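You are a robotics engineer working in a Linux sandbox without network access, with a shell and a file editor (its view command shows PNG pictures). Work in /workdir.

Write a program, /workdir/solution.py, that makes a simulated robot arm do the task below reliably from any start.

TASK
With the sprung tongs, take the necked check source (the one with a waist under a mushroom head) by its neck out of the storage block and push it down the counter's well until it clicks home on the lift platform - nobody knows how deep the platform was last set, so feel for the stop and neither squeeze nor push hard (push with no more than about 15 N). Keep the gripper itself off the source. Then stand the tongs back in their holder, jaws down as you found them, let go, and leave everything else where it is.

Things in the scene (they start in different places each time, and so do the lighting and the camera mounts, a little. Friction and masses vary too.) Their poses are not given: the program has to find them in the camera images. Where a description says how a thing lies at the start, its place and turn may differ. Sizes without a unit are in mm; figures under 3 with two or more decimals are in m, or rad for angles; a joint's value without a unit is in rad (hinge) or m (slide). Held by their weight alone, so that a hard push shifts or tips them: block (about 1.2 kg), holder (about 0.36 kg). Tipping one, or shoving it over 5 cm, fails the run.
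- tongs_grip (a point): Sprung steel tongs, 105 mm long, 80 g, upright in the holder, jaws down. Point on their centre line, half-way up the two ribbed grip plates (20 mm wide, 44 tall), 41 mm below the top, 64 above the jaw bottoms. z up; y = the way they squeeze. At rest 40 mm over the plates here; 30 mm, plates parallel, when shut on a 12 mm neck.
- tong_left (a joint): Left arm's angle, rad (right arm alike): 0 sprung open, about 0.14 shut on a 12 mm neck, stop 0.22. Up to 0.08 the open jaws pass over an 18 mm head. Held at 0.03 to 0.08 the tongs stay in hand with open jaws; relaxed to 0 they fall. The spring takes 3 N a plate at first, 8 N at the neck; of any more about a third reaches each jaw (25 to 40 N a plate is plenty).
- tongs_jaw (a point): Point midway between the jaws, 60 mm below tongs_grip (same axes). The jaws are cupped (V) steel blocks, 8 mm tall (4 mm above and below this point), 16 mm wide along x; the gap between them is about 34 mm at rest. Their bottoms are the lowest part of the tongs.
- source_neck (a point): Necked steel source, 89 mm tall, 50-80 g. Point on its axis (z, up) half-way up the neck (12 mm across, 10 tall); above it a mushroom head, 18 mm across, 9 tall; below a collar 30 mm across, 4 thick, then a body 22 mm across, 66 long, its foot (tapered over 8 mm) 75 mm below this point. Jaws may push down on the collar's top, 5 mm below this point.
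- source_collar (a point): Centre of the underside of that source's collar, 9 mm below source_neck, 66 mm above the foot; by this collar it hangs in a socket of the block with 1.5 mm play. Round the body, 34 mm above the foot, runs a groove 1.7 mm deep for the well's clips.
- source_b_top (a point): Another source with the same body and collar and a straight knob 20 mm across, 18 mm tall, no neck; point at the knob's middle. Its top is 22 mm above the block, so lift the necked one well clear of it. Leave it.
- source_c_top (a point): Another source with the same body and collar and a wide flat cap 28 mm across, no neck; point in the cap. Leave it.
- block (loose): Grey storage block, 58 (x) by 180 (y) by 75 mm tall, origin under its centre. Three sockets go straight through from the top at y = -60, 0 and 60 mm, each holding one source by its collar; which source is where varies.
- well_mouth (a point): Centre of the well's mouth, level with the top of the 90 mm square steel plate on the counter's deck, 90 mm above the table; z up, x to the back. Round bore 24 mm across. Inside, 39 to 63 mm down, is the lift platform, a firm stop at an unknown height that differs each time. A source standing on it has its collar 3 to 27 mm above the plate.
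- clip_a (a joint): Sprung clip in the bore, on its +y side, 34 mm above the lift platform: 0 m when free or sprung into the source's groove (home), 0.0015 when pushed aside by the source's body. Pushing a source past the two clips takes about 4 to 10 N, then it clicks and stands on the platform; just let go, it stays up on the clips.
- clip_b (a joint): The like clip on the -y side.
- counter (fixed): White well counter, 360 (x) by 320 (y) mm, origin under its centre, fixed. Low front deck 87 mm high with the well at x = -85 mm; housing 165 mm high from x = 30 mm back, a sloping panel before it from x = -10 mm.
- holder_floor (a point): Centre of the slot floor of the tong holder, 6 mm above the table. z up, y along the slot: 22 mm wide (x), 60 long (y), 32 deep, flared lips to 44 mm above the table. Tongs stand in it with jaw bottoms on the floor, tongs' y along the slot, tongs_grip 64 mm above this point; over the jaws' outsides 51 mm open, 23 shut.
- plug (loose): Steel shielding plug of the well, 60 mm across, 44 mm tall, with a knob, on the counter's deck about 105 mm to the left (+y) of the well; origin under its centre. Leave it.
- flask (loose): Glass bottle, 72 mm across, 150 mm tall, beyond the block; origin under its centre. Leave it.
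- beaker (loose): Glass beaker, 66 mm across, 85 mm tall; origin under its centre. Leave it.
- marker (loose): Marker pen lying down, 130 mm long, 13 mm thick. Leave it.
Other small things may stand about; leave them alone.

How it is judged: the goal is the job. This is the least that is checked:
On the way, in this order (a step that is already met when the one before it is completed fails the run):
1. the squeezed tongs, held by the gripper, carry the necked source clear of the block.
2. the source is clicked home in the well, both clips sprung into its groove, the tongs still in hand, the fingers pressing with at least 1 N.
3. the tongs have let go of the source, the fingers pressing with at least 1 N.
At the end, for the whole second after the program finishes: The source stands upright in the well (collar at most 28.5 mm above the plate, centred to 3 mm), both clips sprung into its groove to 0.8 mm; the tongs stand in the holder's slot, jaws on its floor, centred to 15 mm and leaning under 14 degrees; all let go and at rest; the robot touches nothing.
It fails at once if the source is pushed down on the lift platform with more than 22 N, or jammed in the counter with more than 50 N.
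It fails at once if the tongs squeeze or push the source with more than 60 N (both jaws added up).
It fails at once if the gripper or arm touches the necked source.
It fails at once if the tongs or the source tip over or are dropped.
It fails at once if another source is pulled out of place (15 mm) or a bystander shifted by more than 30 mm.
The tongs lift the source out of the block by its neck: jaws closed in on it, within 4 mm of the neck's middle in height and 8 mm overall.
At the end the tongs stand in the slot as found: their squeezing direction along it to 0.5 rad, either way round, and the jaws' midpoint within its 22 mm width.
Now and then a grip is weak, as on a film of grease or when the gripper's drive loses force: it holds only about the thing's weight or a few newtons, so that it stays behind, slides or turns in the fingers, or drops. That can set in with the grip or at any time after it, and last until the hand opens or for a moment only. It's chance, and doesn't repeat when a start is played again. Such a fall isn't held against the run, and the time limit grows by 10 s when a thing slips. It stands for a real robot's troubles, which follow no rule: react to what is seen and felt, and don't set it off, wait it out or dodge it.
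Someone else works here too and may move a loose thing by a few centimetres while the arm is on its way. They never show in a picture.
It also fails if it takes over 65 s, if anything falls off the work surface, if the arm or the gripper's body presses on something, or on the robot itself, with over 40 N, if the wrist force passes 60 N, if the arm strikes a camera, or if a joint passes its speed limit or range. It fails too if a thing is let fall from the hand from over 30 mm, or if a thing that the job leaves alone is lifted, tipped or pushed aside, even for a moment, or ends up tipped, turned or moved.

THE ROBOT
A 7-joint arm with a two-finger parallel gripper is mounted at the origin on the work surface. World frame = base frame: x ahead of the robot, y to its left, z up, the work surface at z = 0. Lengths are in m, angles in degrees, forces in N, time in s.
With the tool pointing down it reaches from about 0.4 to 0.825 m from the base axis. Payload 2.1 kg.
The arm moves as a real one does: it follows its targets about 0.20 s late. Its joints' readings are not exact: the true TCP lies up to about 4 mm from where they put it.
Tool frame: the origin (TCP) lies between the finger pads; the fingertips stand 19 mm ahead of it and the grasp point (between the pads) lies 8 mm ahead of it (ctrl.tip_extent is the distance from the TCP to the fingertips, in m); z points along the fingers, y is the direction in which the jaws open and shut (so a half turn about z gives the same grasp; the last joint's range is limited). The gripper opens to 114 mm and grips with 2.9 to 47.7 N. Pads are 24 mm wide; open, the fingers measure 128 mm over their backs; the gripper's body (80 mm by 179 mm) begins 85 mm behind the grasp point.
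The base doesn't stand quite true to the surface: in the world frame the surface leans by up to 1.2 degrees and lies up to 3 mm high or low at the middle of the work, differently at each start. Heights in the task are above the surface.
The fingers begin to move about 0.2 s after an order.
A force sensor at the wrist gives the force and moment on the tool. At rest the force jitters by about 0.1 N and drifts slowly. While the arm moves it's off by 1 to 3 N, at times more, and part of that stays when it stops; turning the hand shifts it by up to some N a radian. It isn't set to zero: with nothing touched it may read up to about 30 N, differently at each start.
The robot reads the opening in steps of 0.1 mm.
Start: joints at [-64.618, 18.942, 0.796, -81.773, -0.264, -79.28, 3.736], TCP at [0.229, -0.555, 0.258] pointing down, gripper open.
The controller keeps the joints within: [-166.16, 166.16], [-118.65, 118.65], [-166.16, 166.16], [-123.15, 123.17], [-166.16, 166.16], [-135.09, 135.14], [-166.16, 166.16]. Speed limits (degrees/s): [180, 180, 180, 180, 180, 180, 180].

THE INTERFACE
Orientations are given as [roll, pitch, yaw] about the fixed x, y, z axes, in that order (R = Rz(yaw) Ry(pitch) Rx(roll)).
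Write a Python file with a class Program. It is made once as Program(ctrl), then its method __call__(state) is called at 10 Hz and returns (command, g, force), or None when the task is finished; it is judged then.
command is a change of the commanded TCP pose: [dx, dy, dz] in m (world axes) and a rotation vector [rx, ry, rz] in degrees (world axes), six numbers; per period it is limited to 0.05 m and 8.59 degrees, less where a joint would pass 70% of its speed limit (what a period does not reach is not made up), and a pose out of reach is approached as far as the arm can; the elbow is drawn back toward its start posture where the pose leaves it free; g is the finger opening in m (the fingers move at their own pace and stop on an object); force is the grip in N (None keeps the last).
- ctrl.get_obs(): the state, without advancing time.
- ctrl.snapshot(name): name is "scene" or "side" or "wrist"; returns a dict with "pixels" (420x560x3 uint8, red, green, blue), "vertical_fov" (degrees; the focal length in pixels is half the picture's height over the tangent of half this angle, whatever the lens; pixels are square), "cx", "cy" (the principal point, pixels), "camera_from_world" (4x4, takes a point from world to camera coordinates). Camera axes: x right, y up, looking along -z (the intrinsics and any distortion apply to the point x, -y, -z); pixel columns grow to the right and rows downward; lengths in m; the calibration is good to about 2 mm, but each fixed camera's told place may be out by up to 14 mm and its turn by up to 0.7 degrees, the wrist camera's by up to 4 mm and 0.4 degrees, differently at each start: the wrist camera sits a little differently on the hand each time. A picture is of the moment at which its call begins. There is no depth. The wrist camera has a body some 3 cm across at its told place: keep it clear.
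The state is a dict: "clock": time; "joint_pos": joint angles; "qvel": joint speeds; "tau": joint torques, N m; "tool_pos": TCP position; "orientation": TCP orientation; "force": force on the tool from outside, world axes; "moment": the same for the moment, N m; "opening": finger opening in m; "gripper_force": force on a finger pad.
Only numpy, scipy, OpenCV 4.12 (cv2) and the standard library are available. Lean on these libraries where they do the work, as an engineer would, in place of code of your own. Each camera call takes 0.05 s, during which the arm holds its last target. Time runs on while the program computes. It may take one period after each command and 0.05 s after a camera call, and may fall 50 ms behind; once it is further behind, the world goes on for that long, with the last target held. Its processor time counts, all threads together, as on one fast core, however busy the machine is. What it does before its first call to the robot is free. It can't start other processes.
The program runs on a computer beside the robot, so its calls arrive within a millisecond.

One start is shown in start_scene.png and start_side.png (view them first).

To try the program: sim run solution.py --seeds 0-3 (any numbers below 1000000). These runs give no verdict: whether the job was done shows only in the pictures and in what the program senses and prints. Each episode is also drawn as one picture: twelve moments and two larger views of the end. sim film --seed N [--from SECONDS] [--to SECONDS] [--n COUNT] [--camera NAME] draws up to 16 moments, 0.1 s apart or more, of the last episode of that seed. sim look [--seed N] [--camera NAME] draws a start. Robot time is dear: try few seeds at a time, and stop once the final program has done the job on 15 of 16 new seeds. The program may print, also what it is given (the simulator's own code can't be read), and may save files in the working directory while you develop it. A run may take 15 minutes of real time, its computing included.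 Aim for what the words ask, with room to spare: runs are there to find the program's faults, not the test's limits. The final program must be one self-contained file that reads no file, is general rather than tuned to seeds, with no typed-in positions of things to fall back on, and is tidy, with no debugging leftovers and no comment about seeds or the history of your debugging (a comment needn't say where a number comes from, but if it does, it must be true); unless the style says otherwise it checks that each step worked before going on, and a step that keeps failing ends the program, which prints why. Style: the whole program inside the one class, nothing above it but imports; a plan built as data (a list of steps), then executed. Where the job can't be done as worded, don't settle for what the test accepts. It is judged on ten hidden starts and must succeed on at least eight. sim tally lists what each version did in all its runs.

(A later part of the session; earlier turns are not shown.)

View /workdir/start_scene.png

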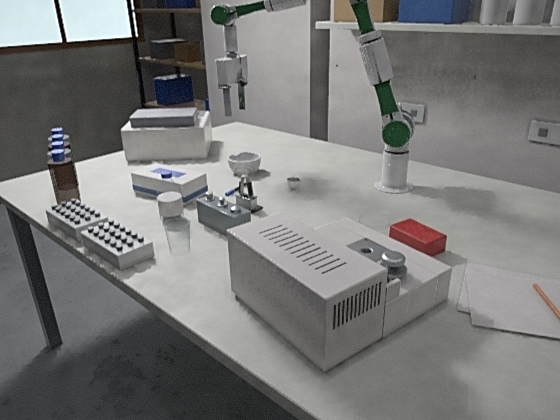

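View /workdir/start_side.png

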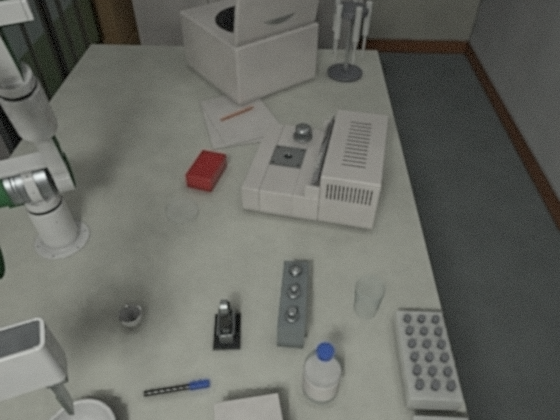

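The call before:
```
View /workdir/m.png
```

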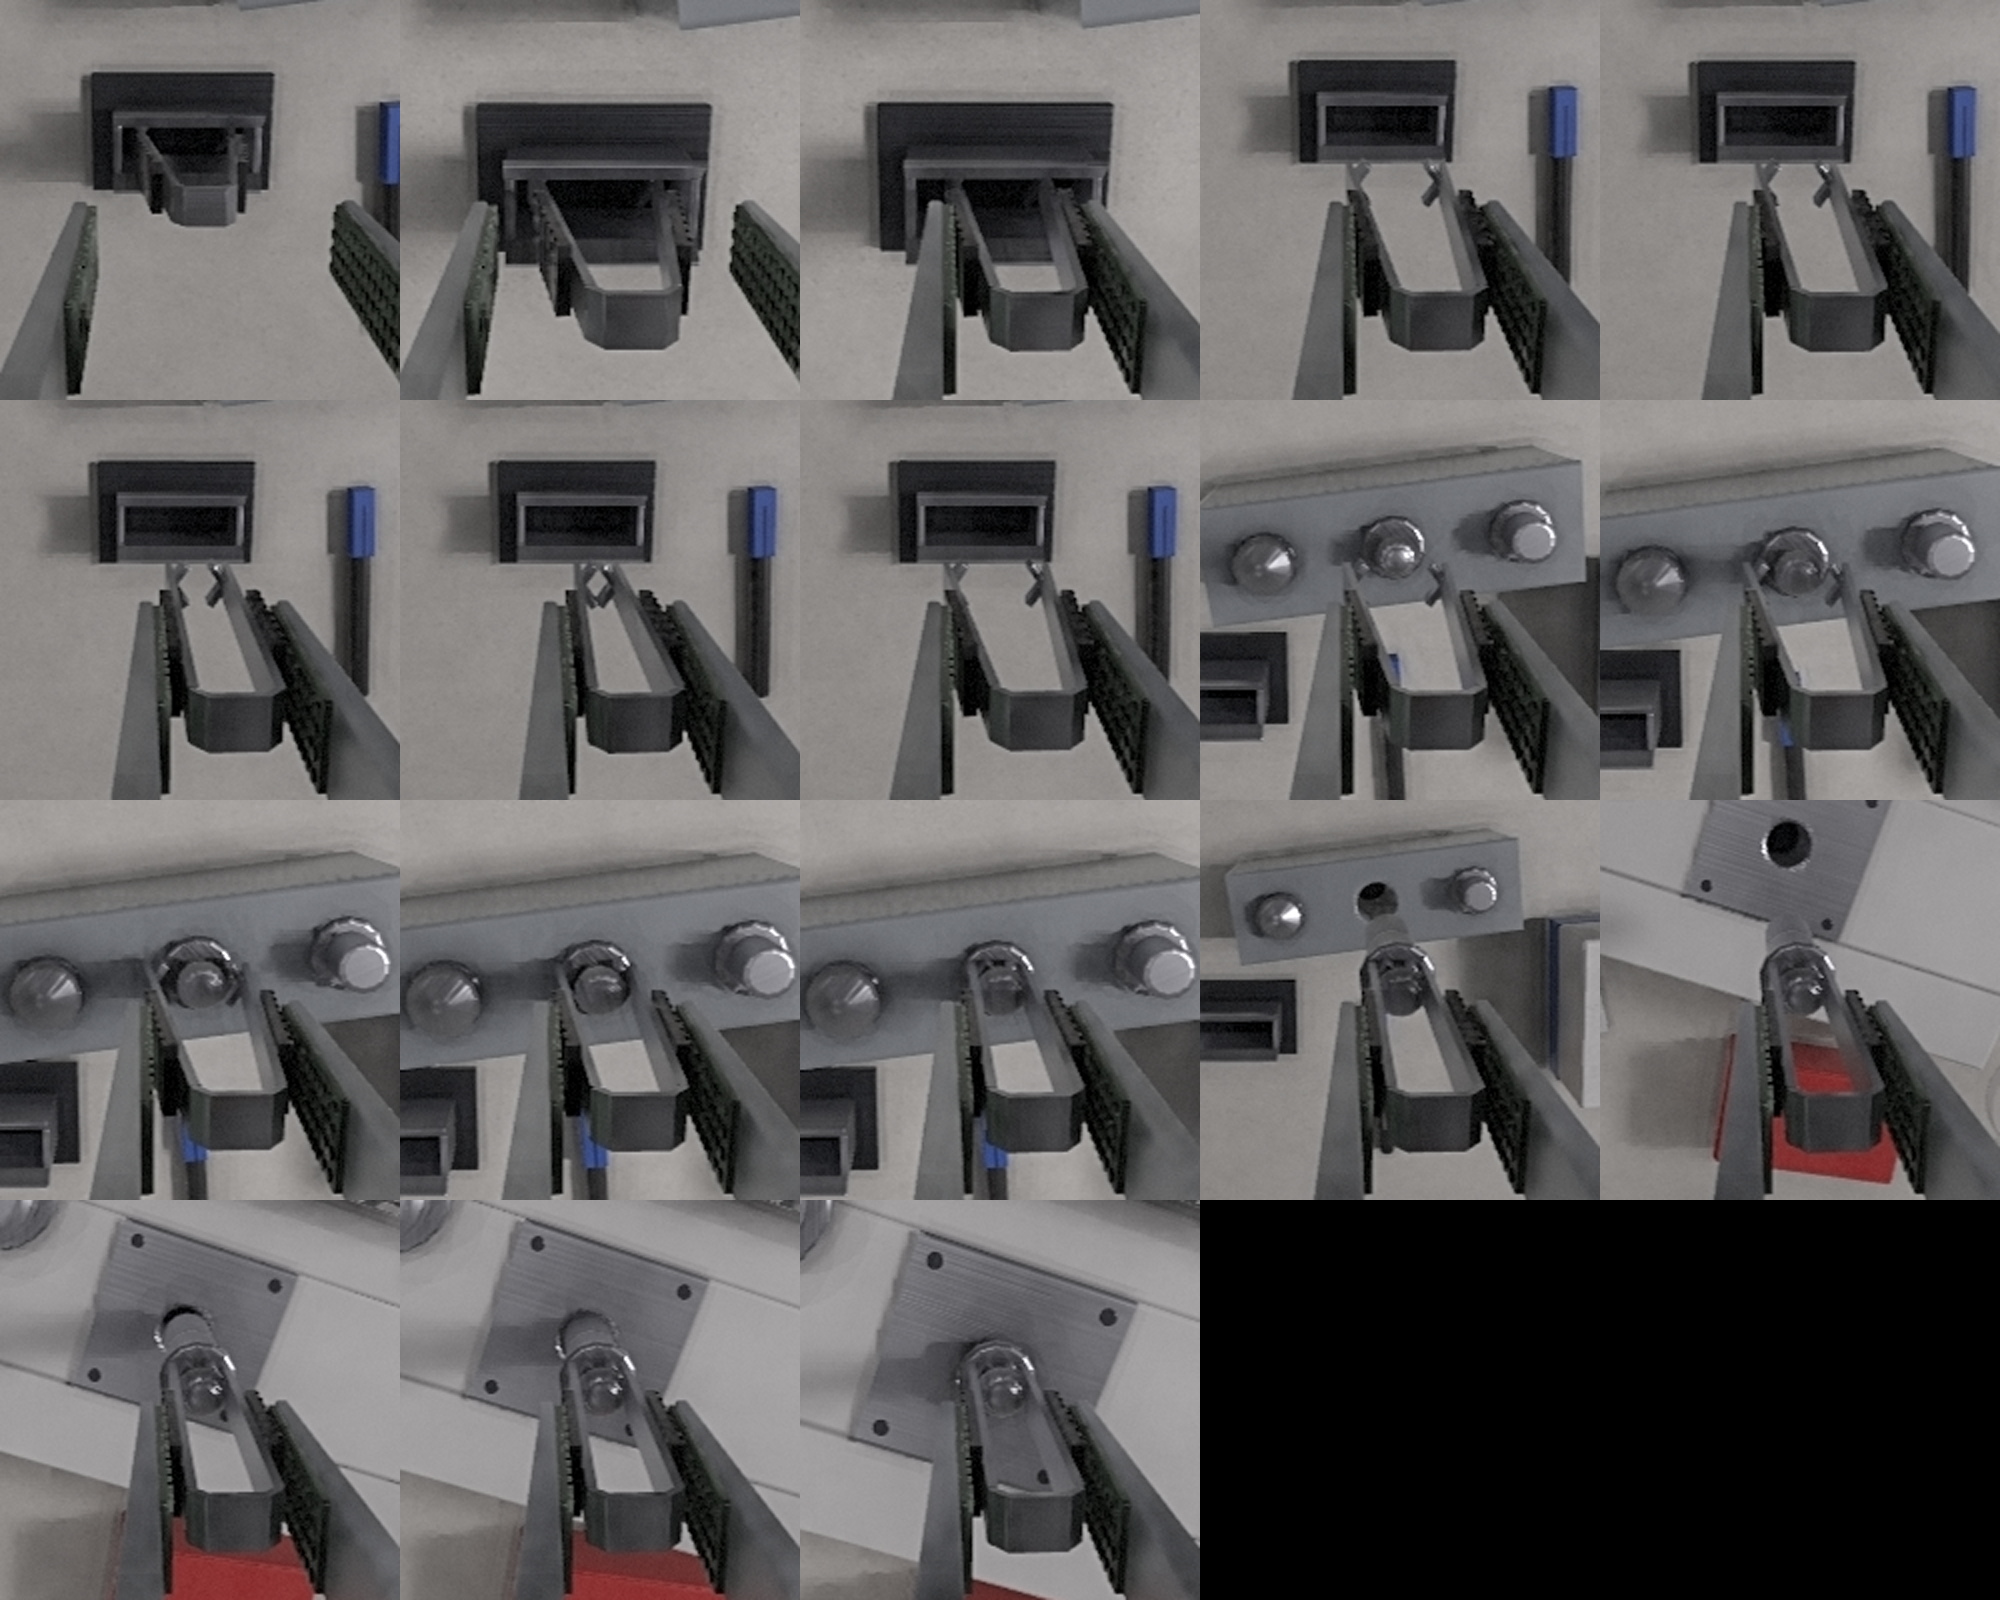

